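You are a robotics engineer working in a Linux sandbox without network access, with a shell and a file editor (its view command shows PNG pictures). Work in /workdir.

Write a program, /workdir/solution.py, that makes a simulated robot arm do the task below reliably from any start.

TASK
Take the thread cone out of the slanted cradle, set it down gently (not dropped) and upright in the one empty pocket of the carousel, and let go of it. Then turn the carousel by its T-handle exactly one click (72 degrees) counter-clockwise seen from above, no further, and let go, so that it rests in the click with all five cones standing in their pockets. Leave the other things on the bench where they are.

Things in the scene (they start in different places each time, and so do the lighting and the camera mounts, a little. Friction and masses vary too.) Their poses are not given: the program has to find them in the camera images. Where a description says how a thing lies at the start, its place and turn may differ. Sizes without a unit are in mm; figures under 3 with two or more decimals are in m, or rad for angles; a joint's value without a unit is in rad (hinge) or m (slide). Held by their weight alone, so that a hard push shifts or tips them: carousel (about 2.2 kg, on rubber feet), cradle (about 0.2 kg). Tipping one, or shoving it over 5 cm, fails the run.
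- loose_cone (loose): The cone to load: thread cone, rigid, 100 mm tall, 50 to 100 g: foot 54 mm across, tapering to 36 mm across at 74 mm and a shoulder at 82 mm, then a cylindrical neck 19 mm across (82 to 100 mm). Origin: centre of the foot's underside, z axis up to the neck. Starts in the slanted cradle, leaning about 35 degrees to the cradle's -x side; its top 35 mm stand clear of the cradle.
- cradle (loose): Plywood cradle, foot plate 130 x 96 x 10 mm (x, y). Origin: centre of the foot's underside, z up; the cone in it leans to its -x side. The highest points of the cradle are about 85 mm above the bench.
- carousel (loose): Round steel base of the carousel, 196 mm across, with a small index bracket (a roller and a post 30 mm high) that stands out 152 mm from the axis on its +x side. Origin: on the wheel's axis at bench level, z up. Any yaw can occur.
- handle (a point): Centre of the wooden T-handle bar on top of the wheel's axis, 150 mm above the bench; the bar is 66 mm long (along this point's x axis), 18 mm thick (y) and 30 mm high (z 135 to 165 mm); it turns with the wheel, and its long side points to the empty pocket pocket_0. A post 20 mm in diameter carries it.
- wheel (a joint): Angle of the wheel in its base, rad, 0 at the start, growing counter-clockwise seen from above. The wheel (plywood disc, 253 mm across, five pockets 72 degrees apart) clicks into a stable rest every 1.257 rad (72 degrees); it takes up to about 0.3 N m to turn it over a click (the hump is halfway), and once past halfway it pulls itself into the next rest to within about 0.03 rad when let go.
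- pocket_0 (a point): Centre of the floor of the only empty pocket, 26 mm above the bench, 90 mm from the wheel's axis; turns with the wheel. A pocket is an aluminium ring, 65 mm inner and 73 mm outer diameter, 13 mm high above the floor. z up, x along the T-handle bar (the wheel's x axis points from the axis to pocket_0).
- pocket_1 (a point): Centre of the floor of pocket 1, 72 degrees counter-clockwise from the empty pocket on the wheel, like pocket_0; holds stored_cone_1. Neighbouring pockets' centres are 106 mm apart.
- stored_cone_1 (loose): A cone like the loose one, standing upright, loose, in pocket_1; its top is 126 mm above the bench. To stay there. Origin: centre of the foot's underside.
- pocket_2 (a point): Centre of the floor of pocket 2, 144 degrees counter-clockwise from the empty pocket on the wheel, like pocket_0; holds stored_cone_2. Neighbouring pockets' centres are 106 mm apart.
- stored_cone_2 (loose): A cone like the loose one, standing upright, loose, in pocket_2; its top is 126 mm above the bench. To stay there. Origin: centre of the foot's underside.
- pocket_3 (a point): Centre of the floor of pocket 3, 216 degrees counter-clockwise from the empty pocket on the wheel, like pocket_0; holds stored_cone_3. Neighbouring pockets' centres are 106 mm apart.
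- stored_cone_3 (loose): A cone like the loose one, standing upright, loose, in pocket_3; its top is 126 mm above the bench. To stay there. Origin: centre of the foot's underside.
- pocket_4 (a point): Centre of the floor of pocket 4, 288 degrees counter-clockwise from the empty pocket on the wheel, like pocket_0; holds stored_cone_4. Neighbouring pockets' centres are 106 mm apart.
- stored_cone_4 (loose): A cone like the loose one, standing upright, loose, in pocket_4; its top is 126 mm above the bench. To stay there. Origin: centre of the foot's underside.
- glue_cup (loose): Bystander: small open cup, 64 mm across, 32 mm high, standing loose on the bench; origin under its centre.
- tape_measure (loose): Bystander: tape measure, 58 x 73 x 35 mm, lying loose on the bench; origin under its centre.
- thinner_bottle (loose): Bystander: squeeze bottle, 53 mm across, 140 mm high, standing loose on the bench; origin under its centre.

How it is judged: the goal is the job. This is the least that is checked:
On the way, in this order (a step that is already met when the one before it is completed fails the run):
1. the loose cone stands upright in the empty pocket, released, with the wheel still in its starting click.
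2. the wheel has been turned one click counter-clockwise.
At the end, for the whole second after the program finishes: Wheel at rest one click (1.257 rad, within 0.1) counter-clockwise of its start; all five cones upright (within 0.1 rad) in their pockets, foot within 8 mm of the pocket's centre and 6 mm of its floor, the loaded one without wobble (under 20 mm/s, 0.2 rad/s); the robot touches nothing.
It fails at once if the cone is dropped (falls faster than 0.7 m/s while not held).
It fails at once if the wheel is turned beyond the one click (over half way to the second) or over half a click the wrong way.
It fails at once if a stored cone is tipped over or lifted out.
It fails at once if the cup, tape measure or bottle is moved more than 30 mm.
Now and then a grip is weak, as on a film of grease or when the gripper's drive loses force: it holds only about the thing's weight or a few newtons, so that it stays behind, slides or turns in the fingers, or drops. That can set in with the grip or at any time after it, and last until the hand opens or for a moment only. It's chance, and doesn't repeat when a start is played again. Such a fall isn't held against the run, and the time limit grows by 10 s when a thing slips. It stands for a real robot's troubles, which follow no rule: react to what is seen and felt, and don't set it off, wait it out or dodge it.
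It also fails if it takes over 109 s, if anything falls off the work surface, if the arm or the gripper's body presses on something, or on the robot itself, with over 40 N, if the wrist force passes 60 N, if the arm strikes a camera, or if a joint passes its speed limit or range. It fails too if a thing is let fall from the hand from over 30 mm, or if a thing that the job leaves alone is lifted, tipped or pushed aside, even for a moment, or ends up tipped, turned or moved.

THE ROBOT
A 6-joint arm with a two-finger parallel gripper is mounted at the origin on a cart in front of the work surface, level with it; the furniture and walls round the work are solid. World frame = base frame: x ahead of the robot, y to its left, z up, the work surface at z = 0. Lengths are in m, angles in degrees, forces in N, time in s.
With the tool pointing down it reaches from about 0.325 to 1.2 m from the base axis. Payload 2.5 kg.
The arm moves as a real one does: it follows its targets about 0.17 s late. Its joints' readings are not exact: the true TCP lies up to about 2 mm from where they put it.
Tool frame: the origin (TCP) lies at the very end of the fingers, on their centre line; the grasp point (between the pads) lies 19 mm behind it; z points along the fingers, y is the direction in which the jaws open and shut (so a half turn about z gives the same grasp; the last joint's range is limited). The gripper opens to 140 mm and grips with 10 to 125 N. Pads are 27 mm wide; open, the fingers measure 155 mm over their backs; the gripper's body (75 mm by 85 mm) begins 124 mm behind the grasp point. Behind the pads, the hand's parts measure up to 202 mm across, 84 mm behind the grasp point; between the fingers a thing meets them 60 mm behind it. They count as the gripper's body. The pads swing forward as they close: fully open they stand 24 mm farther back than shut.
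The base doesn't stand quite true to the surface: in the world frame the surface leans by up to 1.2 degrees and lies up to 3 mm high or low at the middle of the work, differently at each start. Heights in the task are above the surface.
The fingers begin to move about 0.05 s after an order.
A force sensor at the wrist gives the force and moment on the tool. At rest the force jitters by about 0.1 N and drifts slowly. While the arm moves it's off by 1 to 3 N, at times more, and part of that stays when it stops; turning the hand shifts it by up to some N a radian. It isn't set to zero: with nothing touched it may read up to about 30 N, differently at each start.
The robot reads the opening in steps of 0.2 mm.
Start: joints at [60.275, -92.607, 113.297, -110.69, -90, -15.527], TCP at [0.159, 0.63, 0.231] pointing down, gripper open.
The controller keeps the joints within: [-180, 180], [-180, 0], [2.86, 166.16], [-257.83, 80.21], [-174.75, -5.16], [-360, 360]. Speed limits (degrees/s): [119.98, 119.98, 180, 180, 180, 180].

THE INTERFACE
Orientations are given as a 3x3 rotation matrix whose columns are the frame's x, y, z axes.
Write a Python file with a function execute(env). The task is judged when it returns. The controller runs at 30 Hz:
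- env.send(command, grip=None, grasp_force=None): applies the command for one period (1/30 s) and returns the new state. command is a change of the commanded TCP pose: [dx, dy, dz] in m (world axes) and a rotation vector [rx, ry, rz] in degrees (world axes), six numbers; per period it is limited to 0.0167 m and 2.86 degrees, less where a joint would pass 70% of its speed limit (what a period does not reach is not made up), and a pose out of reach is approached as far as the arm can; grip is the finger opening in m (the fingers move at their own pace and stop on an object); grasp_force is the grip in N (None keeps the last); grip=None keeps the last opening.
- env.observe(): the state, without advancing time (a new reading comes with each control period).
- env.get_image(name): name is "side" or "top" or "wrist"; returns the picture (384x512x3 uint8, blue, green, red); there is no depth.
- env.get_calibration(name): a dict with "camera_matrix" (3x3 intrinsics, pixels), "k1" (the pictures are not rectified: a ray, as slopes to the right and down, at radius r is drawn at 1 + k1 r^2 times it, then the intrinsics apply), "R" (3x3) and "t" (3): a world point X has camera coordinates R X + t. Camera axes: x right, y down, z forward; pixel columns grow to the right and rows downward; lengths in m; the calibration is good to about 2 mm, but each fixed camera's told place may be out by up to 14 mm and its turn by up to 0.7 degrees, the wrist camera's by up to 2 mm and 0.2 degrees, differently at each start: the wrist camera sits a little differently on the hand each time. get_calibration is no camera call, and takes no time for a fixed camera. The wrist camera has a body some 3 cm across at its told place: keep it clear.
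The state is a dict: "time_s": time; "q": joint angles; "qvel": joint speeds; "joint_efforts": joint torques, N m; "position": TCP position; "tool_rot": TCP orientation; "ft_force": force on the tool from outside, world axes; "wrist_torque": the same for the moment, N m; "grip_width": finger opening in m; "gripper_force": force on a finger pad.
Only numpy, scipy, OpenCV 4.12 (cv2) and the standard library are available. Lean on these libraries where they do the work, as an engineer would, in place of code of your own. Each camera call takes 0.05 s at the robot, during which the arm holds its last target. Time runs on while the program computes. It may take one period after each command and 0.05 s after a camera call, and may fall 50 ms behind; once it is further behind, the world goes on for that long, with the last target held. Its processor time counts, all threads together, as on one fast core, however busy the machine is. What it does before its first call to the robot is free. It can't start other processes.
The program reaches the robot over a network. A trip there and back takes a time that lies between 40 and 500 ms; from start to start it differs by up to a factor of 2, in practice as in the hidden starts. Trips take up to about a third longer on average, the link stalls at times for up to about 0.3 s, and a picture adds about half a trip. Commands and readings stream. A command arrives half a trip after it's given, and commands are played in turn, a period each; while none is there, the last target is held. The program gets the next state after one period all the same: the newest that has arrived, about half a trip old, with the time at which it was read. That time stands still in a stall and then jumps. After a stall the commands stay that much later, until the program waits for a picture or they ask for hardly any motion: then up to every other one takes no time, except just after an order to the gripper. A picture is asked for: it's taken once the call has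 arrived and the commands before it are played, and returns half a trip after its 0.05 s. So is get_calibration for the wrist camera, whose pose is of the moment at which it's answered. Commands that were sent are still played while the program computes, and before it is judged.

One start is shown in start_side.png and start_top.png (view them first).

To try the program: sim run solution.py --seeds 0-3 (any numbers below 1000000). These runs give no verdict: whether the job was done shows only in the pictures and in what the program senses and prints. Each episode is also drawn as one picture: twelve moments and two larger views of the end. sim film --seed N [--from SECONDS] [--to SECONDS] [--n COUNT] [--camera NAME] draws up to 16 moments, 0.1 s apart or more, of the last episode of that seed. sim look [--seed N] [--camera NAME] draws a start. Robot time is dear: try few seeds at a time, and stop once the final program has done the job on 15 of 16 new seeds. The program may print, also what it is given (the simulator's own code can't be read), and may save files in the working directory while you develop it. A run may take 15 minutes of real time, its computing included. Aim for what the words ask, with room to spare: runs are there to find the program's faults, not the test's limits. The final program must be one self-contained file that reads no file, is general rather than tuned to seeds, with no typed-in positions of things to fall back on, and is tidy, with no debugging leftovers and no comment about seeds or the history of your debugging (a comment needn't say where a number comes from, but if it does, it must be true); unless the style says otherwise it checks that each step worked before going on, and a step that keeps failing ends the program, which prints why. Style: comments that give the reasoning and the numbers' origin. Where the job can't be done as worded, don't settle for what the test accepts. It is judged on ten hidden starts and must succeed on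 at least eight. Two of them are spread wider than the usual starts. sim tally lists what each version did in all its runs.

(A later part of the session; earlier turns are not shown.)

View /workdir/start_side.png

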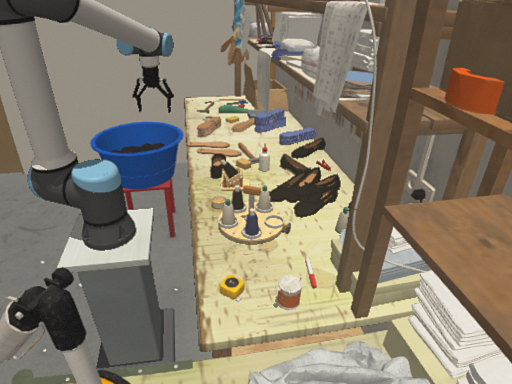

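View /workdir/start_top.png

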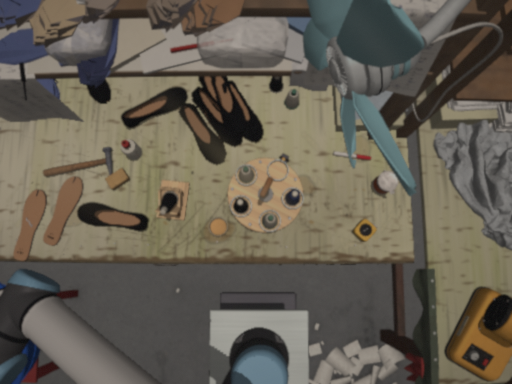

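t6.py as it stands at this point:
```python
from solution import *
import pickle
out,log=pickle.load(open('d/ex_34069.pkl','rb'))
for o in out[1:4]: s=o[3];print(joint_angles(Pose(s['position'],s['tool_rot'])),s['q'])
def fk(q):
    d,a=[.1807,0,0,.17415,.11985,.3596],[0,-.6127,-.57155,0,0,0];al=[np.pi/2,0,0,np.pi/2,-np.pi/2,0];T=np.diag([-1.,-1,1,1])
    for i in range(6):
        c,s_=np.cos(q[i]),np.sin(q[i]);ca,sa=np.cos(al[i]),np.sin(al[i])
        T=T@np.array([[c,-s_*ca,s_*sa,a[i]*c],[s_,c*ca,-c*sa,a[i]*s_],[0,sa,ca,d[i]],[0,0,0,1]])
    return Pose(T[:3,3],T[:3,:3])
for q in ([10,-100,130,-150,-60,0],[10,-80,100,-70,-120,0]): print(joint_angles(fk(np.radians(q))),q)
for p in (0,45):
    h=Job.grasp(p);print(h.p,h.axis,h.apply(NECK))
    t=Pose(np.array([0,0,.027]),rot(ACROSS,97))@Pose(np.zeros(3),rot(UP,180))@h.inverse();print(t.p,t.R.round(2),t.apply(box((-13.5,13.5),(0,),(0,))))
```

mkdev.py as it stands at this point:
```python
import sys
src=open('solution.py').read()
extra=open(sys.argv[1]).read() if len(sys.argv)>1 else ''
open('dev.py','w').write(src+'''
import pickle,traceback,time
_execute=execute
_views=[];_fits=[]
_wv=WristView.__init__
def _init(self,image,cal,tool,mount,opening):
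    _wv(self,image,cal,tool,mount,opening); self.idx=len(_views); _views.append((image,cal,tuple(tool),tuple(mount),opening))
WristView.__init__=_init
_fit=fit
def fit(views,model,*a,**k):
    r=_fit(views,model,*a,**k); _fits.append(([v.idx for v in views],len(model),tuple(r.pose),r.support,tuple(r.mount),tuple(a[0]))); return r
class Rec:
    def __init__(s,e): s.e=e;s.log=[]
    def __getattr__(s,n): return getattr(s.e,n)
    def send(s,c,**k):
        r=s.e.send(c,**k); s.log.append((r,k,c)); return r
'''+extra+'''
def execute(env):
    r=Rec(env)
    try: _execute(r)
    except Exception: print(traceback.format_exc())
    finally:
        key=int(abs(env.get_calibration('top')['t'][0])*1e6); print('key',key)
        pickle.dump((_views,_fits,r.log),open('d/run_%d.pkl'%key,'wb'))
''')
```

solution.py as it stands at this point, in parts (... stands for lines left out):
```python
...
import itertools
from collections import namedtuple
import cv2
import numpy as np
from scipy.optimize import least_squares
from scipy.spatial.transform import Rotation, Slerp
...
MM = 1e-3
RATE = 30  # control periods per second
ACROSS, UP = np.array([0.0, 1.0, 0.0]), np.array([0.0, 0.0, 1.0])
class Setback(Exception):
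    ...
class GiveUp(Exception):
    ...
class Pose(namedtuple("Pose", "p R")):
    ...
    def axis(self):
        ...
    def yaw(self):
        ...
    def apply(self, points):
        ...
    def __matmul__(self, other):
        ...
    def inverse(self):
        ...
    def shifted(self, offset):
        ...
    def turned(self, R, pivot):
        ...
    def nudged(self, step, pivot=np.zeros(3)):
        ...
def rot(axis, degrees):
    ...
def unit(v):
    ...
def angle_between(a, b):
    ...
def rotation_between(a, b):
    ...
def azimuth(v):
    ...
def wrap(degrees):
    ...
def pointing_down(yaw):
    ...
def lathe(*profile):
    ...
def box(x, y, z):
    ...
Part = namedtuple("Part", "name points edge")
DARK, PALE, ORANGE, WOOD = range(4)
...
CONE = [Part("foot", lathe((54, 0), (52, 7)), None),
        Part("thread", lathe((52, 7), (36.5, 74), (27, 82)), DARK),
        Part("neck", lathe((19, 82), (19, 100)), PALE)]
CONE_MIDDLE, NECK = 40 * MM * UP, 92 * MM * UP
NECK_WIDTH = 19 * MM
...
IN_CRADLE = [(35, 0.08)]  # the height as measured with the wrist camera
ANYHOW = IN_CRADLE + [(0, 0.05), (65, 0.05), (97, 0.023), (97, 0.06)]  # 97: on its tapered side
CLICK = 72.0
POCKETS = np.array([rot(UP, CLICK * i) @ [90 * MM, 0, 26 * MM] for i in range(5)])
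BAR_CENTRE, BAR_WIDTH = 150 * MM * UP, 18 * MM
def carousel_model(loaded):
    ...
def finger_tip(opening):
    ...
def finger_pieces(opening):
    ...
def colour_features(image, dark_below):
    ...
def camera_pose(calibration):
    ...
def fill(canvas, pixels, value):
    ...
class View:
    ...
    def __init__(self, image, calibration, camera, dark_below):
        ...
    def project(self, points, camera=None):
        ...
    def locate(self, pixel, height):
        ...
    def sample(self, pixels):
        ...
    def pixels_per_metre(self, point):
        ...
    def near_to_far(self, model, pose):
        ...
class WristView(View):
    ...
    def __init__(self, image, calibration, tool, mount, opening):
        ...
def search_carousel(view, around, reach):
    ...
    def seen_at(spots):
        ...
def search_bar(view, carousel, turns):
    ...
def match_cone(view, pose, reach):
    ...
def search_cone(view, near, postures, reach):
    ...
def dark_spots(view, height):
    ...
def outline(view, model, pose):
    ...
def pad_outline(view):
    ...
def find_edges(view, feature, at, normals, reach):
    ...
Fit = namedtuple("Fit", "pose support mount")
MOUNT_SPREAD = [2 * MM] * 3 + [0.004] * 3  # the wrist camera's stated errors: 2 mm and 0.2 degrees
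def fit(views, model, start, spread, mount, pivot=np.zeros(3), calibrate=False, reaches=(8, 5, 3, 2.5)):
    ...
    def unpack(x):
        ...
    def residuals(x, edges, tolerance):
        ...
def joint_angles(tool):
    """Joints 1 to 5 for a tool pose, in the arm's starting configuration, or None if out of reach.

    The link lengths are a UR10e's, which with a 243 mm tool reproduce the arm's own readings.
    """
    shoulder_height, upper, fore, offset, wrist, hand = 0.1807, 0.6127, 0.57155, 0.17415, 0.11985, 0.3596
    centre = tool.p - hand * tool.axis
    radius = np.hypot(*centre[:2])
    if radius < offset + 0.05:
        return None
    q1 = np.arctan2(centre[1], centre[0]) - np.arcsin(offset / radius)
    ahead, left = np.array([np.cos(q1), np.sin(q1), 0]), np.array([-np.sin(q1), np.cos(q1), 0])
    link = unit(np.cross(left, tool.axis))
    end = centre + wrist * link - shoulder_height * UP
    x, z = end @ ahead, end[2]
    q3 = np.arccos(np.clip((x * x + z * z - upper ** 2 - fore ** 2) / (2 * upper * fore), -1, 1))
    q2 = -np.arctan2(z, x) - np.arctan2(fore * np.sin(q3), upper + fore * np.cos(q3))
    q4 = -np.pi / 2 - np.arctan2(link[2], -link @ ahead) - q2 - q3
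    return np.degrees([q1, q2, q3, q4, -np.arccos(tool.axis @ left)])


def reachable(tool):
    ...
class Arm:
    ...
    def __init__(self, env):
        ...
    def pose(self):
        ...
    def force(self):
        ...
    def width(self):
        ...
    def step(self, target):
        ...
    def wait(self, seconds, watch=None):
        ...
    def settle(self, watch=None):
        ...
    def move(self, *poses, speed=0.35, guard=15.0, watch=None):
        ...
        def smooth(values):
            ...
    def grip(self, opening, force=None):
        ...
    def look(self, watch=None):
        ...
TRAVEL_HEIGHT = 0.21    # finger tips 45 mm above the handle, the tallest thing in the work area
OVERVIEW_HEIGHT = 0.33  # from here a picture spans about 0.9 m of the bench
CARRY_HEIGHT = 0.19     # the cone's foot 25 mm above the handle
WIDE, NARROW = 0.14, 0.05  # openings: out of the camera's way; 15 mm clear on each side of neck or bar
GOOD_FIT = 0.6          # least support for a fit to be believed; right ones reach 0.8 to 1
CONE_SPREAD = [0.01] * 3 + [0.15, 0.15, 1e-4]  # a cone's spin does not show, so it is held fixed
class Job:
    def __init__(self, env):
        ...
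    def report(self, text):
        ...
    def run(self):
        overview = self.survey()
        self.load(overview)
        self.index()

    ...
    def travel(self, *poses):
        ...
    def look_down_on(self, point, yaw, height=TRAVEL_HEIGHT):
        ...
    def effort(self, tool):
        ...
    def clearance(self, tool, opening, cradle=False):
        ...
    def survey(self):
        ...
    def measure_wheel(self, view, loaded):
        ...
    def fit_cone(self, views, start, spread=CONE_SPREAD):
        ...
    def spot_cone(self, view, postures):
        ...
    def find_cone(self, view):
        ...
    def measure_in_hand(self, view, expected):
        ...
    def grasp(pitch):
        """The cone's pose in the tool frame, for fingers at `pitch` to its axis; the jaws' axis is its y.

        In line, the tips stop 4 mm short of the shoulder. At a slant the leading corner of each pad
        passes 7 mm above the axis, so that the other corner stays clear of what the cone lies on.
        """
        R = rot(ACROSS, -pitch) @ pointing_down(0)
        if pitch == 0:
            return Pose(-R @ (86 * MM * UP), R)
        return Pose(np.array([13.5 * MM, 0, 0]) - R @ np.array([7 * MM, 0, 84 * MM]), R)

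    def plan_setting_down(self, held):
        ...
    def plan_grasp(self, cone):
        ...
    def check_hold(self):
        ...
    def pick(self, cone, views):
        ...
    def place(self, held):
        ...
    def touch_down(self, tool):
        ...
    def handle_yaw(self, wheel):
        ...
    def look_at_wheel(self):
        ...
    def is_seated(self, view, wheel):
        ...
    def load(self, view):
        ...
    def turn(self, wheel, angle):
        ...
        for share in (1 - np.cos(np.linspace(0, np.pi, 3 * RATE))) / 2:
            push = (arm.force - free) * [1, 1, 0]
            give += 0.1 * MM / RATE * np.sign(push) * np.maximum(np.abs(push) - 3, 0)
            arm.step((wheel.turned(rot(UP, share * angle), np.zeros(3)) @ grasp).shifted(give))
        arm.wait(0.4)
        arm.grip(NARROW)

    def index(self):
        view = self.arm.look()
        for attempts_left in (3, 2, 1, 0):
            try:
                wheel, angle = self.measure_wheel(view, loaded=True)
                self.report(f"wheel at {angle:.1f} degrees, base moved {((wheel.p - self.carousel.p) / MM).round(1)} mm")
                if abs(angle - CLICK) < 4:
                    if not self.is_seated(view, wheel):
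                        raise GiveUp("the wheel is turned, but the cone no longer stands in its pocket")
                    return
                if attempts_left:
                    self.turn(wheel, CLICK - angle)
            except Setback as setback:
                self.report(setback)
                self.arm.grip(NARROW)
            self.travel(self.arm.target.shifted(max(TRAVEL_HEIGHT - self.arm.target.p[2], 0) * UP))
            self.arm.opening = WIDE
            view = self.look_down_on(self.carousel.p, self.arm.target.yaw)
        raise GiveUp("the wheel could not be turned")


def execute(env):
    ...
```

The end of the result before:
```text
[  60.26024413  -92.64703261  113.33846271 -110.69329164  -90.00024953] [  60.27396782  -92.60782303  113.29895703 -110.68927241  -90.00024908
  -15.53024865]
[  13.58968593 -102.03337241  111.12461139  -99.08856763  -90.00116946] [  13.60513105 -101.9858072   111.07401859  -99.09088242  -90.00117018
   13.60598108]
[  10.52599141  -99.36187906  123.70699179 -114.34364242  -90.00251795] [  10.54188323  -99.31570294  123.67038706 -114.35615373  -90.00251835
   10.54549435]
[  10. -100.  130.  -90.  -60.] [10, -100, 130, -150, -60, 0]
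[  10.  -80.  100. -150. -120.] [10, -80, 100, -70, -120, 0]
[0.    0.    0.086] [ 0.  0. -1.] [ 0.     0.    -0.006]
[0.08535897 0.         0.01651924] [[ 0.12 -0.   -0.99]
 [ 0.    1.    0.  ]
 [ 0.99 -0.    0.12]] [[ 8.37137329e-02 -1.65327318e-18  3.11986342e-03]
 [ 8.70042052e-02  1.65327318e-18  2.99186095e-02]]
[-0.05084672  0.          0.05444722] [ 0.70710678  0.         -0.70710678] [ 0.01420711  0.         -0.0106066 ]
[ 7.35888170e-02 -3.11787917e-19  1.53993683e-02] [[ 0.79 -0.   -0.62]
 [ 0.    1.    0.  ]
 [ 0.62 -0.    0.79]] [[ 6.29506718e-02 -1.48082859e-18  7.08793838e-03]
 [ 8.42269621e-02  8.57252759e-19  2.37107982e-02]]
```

```bash
cd /workdir; python3 - <<'E'
s=open('solution.py').read()
s=s.replace("q4 = -np.pi / 2 - np.arctan2","q4 = -np.pi / 2 + np.arctan2").replace("rot(ACROSS, -pitch) @","rot(ACROSS, pitch) @")
s=s.replace("""        overview = self.survey()
        self.load(overview)
        self.index()""","""        view = self.survey()
        view = self.load(view)
        self.index(view)""").replace("""    def index(self):
        view = self.arm.look()
""","""    def index(self, view):
""")
open('solution.py','w').write(s)
E
python3 t6.py | tail -12; rm d/ex_x* 2>/dev/null; python3 mkdev.py; sim run dev.py --seeds 0,1
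```

```text
[  10. -100.  130. -150.  -60.] [10, -100, 130, -150, -60, 0]
[  10.  -80.  100.  -70. -120.] [10, -80, 100, -70, -120, 0]
[0.    0.    0.086] [ 0.  0. -1.] [ 0.     0.    -0.006]
[0.08535897 0.         0.01651924] [[ 0.12 -0.   -0.99]
 [ 0.    1.    0.  ]
 [ 0.99 -0.    0.12]] [[ 8.37137329e-02 -1.65327318e-18  3.11986342e-03]
 [ 8.70042052e-02  1.65327318e-18  2.99186095e-02]]
[0.06794722 0.         0.06434672] [-0.70710678  0.         -0.70710678] [ 0.0028934   0.         -0.00070711]
[ 9.25383921e-02 -3.11787917e-19  1.30726530e-02] [[-0.62 -0.   -0.79]
 [ 0.    1.   -0.  ]
 [ 0.79 -0.   -0.62]] [[ 1.00849822e-01 -1.48082859e-18  2.43450787e-03]
 [ 8.42269621e-02  8.57252759e-19  2.37107982e-02]]
seed 0: ran (44.66 s, 0.72 s of it while the program computed)
  peaks (forces smoothed over 0.04 s; joint_speed as a share of its limit): {'wrist_N': 28.58, 'joint_speed': 0.49}
  printed:
     10.3 s  carousel at [ 5.368e-01 -1.004e-01  4.000e-04], yaw -174.2, support 0.98
     13.7 s  cone at [0.528  0.2749 0.0497], leaning 33.6, support 0.93
     15.9 s  cone from close by: moved [-0.7 -0.1 -1.7] mm, support 0.89
     18.5 s  gripped 16.0 mm
     23.6 s  in hand: turned 1.1, neck moved [-0.7 -0.   0.4] mm, support 0.98
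     27.4 s  touched -0.2 mm above the expected height
     31.8 s  in the pocket: 0.8 mm off centre, leaning 1.2, support 0.95
     31.8 s  wheel at -0.1 degrees, base moved [ 0.4 -0.3  0.3] mm
     35.6 s  gripped the bar, 16.3 mm
     43.0 s  wheel at 71.8 degrees, base moved [ 0.  -0.3  0.4] mm
     43.0 s  in the pocket: 1.6 mm off centre, leaning 1.9, support 1.00
     43.0 s  done: the cone is loaded and the wheel rests one click on
    key 34069
seed 1: ran (65.95 s, 3.5 s of it while the program computed)
  peaks (forces smoothed over 0.04 s; joint_speed as a share of its limit): {'wrist_N': 3.4, 'joint_speed': 0.56}
  printed:
     10.1 s  carousel at [ 5.318e-01 -2.530e-02 -3.000e-04], yaw 161.3, support 0.97
     13.3 s  cone at [0.5352 0.3096 0.043 ], leaning 32.7, support 0.94
     15.6 s  cone from close by: moved [-0.6  0.2 -0.6] mm, support 0.84
     18.2 s  gripped 15.8 mm
     18.2 s  the fingers did not close on the neck
     23.3 s  in the pocket: 0.2 mm off centre, leaning 0.8, support 0.07
     29.4 s  cone at [0.7155 0.0939 0.0311], leaning 36.5, support 0.27
     29.4 s  two pictures of the cone disagree
     33.2 s  in the pocket: 0.5 mm off centre, leaning 1.8, support 0.07
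     41.8 s  cone at [0.5345 0.3095 0.0406], leaning 32.5, support 1.00
     44.2 s  cone from close by: moved [-0.1  0.2  1.3] mm, support 0.91
     46.9 s  gripped 15.8 mm
     46.9 s  the fingers did not close on the neck
     51.9 s  in the pocket: 0.1 mm off centre, leaning 0.5, support 0.06
     58.2 s  cone at [0.7084 0.1222 0.0244], leaning 63.9, support 0.19
     58.2 s  two pictures of the cone disagree
     62.1 s  in the pocket: 0.5 mm off centre, leaning 2.0, support 0.06
     64.4 s  stopped: the cone could not be loaded
    key 35246
seed 0 drawn, picture: /workdir/pics/film_5_0.png
seed 1 drawn, picture: /workdir/pics/film_5_1.png
2 run
```

```bash
cd /workdir; cat > show.py <<'E'
import sys,pickle
from solution import *
import matplotlib
E
python3 -c "import matplotlib" ; cat > show.py <<'E'
import sys,pickle
from solution import *
np.set_printoptions(precision=3,suppress=True,linewidth=160)
def load(key):
    V,F,L=pickle.load(open(f'd/run_{key}.pkl','rb'))
    return [(WristView(im,c,Pose(*t),Pose(*m),o),im) for im,c,t,m,o in V],F,L
def plot(L,H=500,W=2000):
    im=np.full((H,W,3),255,np.uint8);t=np.array([l[0]['time_s'] for l in L]);X=t/t[-1]*W
    F=np.array([l[0]['ft_force'] for l in L]);F-=F[0]
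    ser=[(F[:,0]*6,(0,0,255)),(F[:,1]*6,(0,160,0)),(F[:,2]*6,(255,0,0)),(np.array([l[0]['grip_width'] for l in L])*2000-240,(0,0,0)),(np.array([l[0]['gripper_force'] for l in L])*2-240,(255,0,255)),(np.array([l[0]['position'][2] for l in L])*700,(0,160,200))]
    for k in range(0,int(t[-1]),5): cv2.putText(im,str(k),(int(k/t[-1]*W),12),0,.4,(0,0,0));cv2.line(im,(int(k/t[-1]*W),0),(int(k/t[-1]*W),H),(220,)*3)
    for k in range(-40,41,10): cv2.line(im,(0,H//2+6*k),(W,H//2+6*k),(220,)*3)
    for y,c in ser: cv2.polylines(im,[np.c_[X,H/2-y].astype(np.int32)],False,c)
    return im
if __name__=='__main__':
    V,F,L=load(sys.argv[1]);ims=[]
    for i,(v,im) in enumerate(V):
        im=im.copy()
        for n in (3,11,12):
            c=[f for f in F if i in f[0] and f[1]==n]
            if not c: continue
            last=[f for f in c if f[0]==c[-1][0]];f=max(last,key=lambda f:f[3]) if n==3 else c[-1]
            v.camera=v.tool@Pose(*f[4])
            for _,p,at,nn in outline(v,CONE if n==3 else carousel_model(n==12),Pose(*f[2])):
                for a in at.round().astype(int): im[a[1],a[0]]=(0,255,0) if n==3 else (0,0,255)
        cv2.putText(im,str(i),(5,20),0,.7,(0,0,255),2);ims.append(im)
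    ims=ims[int(sys.argv[2]) if len(sys.argv)>2 else 0:][:12]
    while len(ims)%4: ims.append(ims[0]*0)
    cv2.imwrite('d/m.png',np.vstack([np.hstack(ims[i:i+4]) for i in range(0,len(ims),4)]+[plot(L,500,2048)]))
E
python3 show.py 34069
```

View /workdir/d/m.png

```text
Traceback (most recent call last):
  File "<string>", line 1, in <module>
    import matplotlib
ModuleNotFoundError: No module named 'matplotlib'
```

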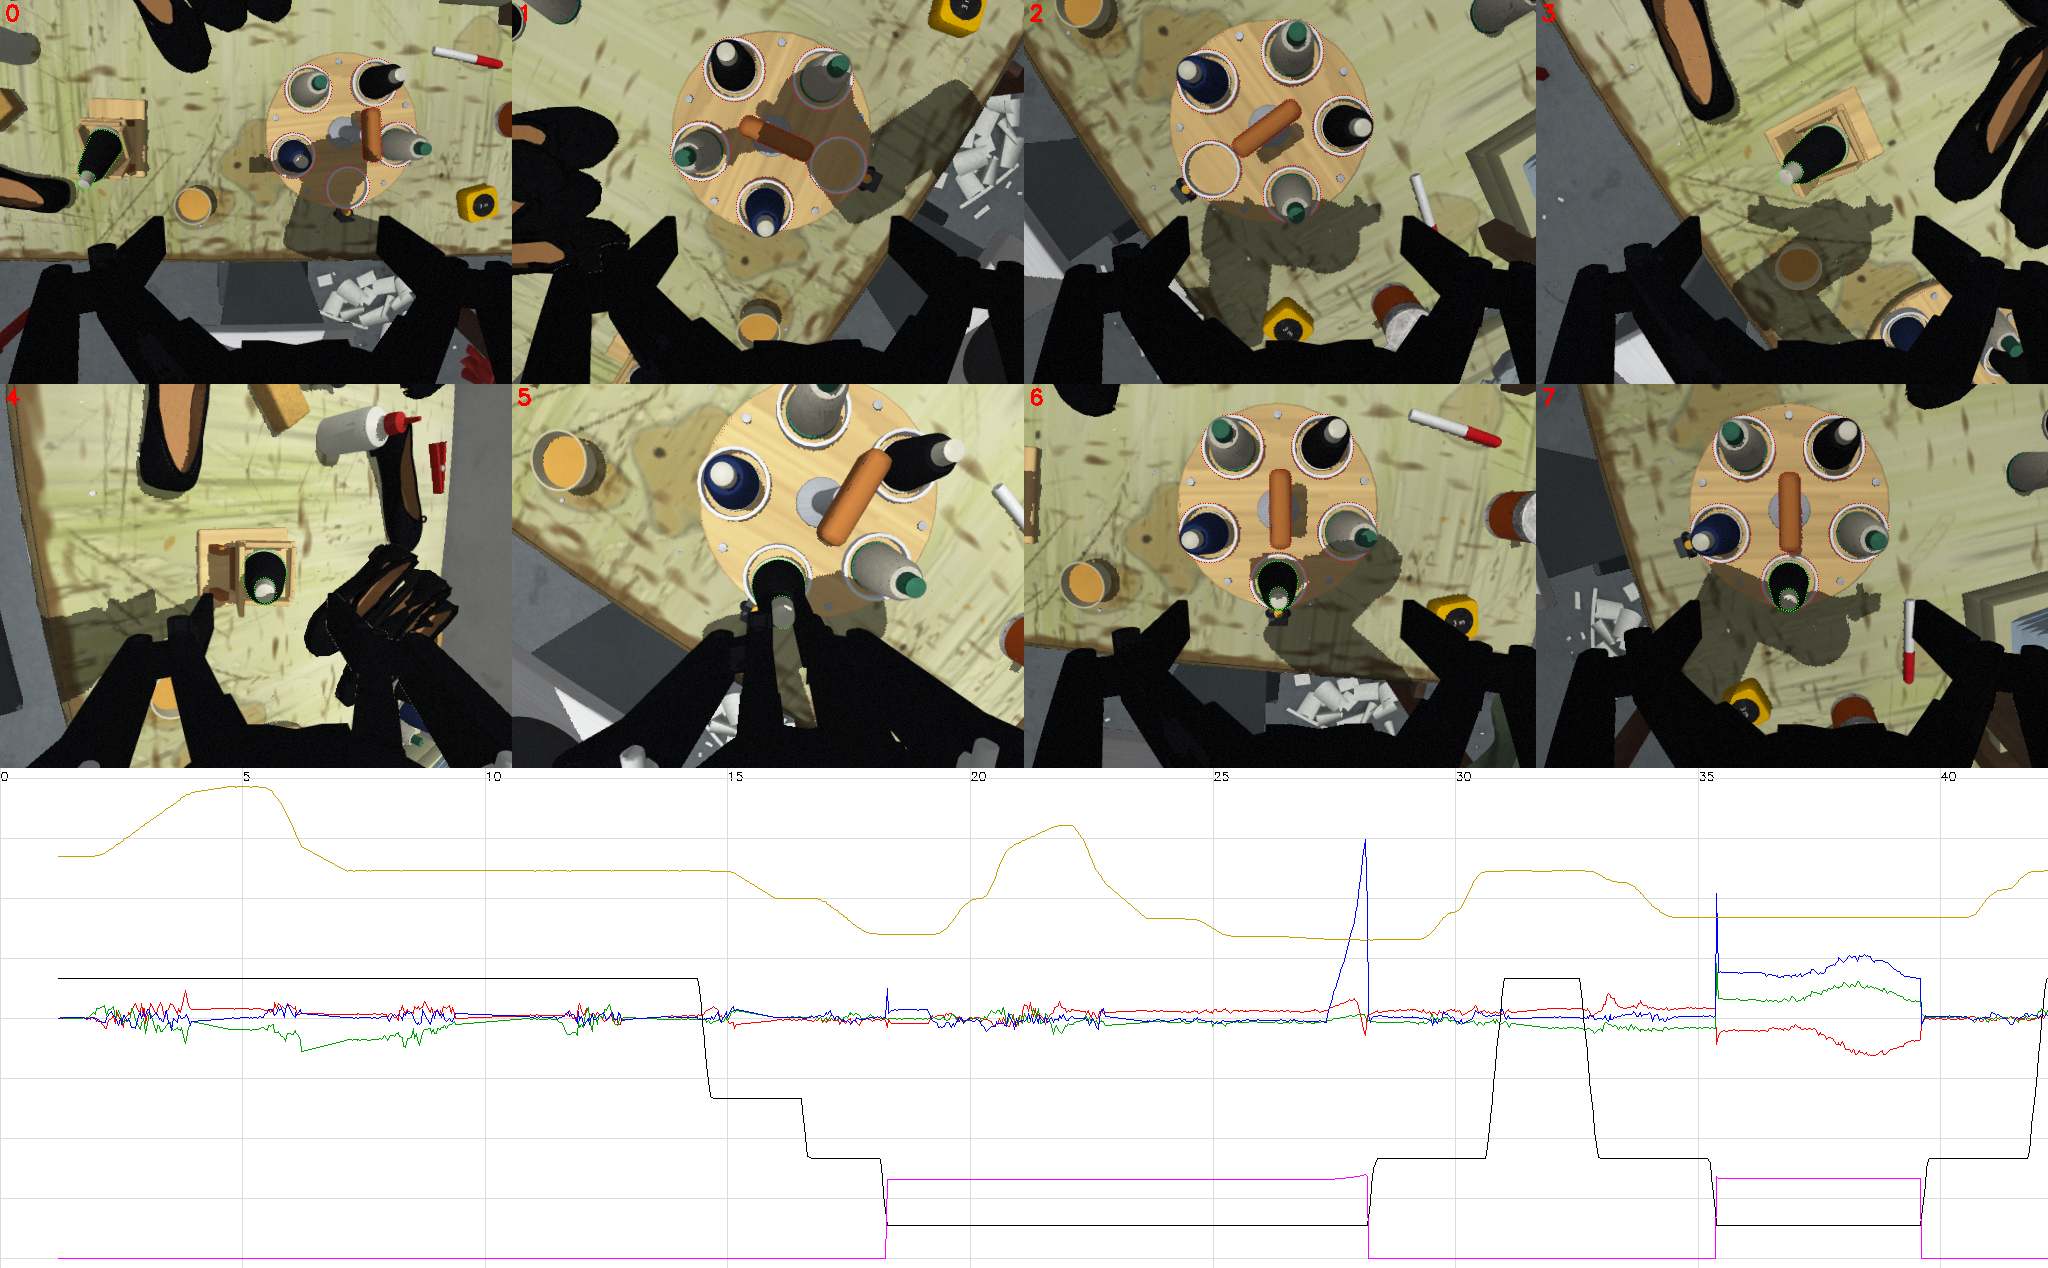

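```bash
cd /workdir; python3 show.py 35246; cat > t7.py <<'E'
from show import *
V,F,L=load(35246)
for i in (0,6,9,10):
    v=V[i][0];print(i)
    for sp in dark_spots(v,.05)[:12]:
        s,p=search_cone(v,sp,ANYHOW,.015);r=fit([v],CONE,p,CONE_SPREAD,v.tool.inverse()@v.camera,pivot=NECK)
        print(sp,round(s,2),round(angle_between(p.axis,UP)),round(r.support,2),sum(len(o[1]) for o in outline(v,CONE,r.pose)))
E
python3 t7.py
```

View /workdir/d/m.png

```text
0
[0.523 0.328 0.05 ] 1.27 97 0.7 57
[0.437 0.377 0.05 ] 0.89 97 0.22 49
[0.47  0.568 0.05 ] 0.91 97 0.16 20
[0.703 0.084 0.05 ] 0.72 65 0.21 37
[ 0.587 -0.099  0.05 ] 0.63 0 0.76 70
[0.289 0.141 0.05 ] 0.69 65 0.39 70
[0.655 0.147 0.05 ] 0.72 97 0.22 45
[0.234 0.613 0.05 ] 1.01 97 0.0 10
[ 0.23  -0.005  0.05 ] 0.59 35 0.38 42
[0.528 0.075 0.05 ] 0.58 0 0.75 64
[0.704 0.026 0.05 ] 0.63 65 0.12 34
6
[ 0.583 -0.09   0.05 ] 0.9 97 0.36 37
[0.472 0.564 0.05 ] 0.98 97 0.3 77
[0.708 0.084 0.05 ] 0.8 65 0.73 23
[0.71  0.047 0.05 ] 0.85 35 0.68 28
[0.443 0.385 0.05 ] 0.67 97 0.29 54
[0.532 0.07  0.05 ] 0.71 0 0.84 67
[0.523 0.321 0.05 ] 0.75 35 1.0 73
[0.657 0.156 0.05 ] 0.76 97 0.21 56
[0.288 0.244 0.05 ] 0.7 97 0.41 49
[0.257 0.243 0.05 ] 0.75 97 0.42 48
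[0.294 0.742 0.05 ] 0.95 65 0.1 24
[0.703 0.207 0.05 ] 0.57 97 0.08 37
9
[0.54  0.067 0.05 ] 1.13 0 0.81 59
[0.665 0.148 0.05 ] 0.88 97 0.25 59
[0.497 0.525 0.05 ] 0.81 97 0.0 10
[0.777 0.42  0.05 ] 0.84 97 0.41 45
[ 0.588 -0.093  0.05 ] 0.66 0 0.91 56
[0.816 0.204 0.05 ] 0.75 97 0.43 60
[0.836 0.296 0.05 ] 0.83 97 0.14 43
[0.741 0.021 0.05 ] 0.68 97 0.18 64
[0.8   0.074 0.05 ] 0.69 97 0.19 58
[0.715 0.081 0.05 ] 0.71 65 0.12 79
[0.751 0.152 0.05 ] 0.55 97 0.17 78
[ 0.825 -0.335  0.05 ] 0.37 97 0.47 19
10
[0.519 0.319 0.05 ] 1.26 35 1.0 73
[ 0.901 -0.027  0.05 ] 1.0 97 0.0 14
[0.87  0.541 0.05 ] 0.91 97 0.44 32
[ 0.582 -0.118  0.05 ] 0.77 97 0.42 48
[0.456 0.389 0.05 ] 0.92 97 0.43 38
[0.669 0.16  0.05 ] 0.76 97 0.25 57
[0.775 0.441 0.05 ] 0.54 97 0.24 55
[0.857 0.293 0.05 ] 0.85 97 0.35 51
[0.848 0.722 0.05 ] 0.7 97 0.26 24
[0.861 0.075 0.05 ] 0.54 97 0.3 55
[0.791 0.053 0.05 ] 0.71 35 0.15 89
[0.743 0.038 0.05 ] 0.69 65 0.19 78
```

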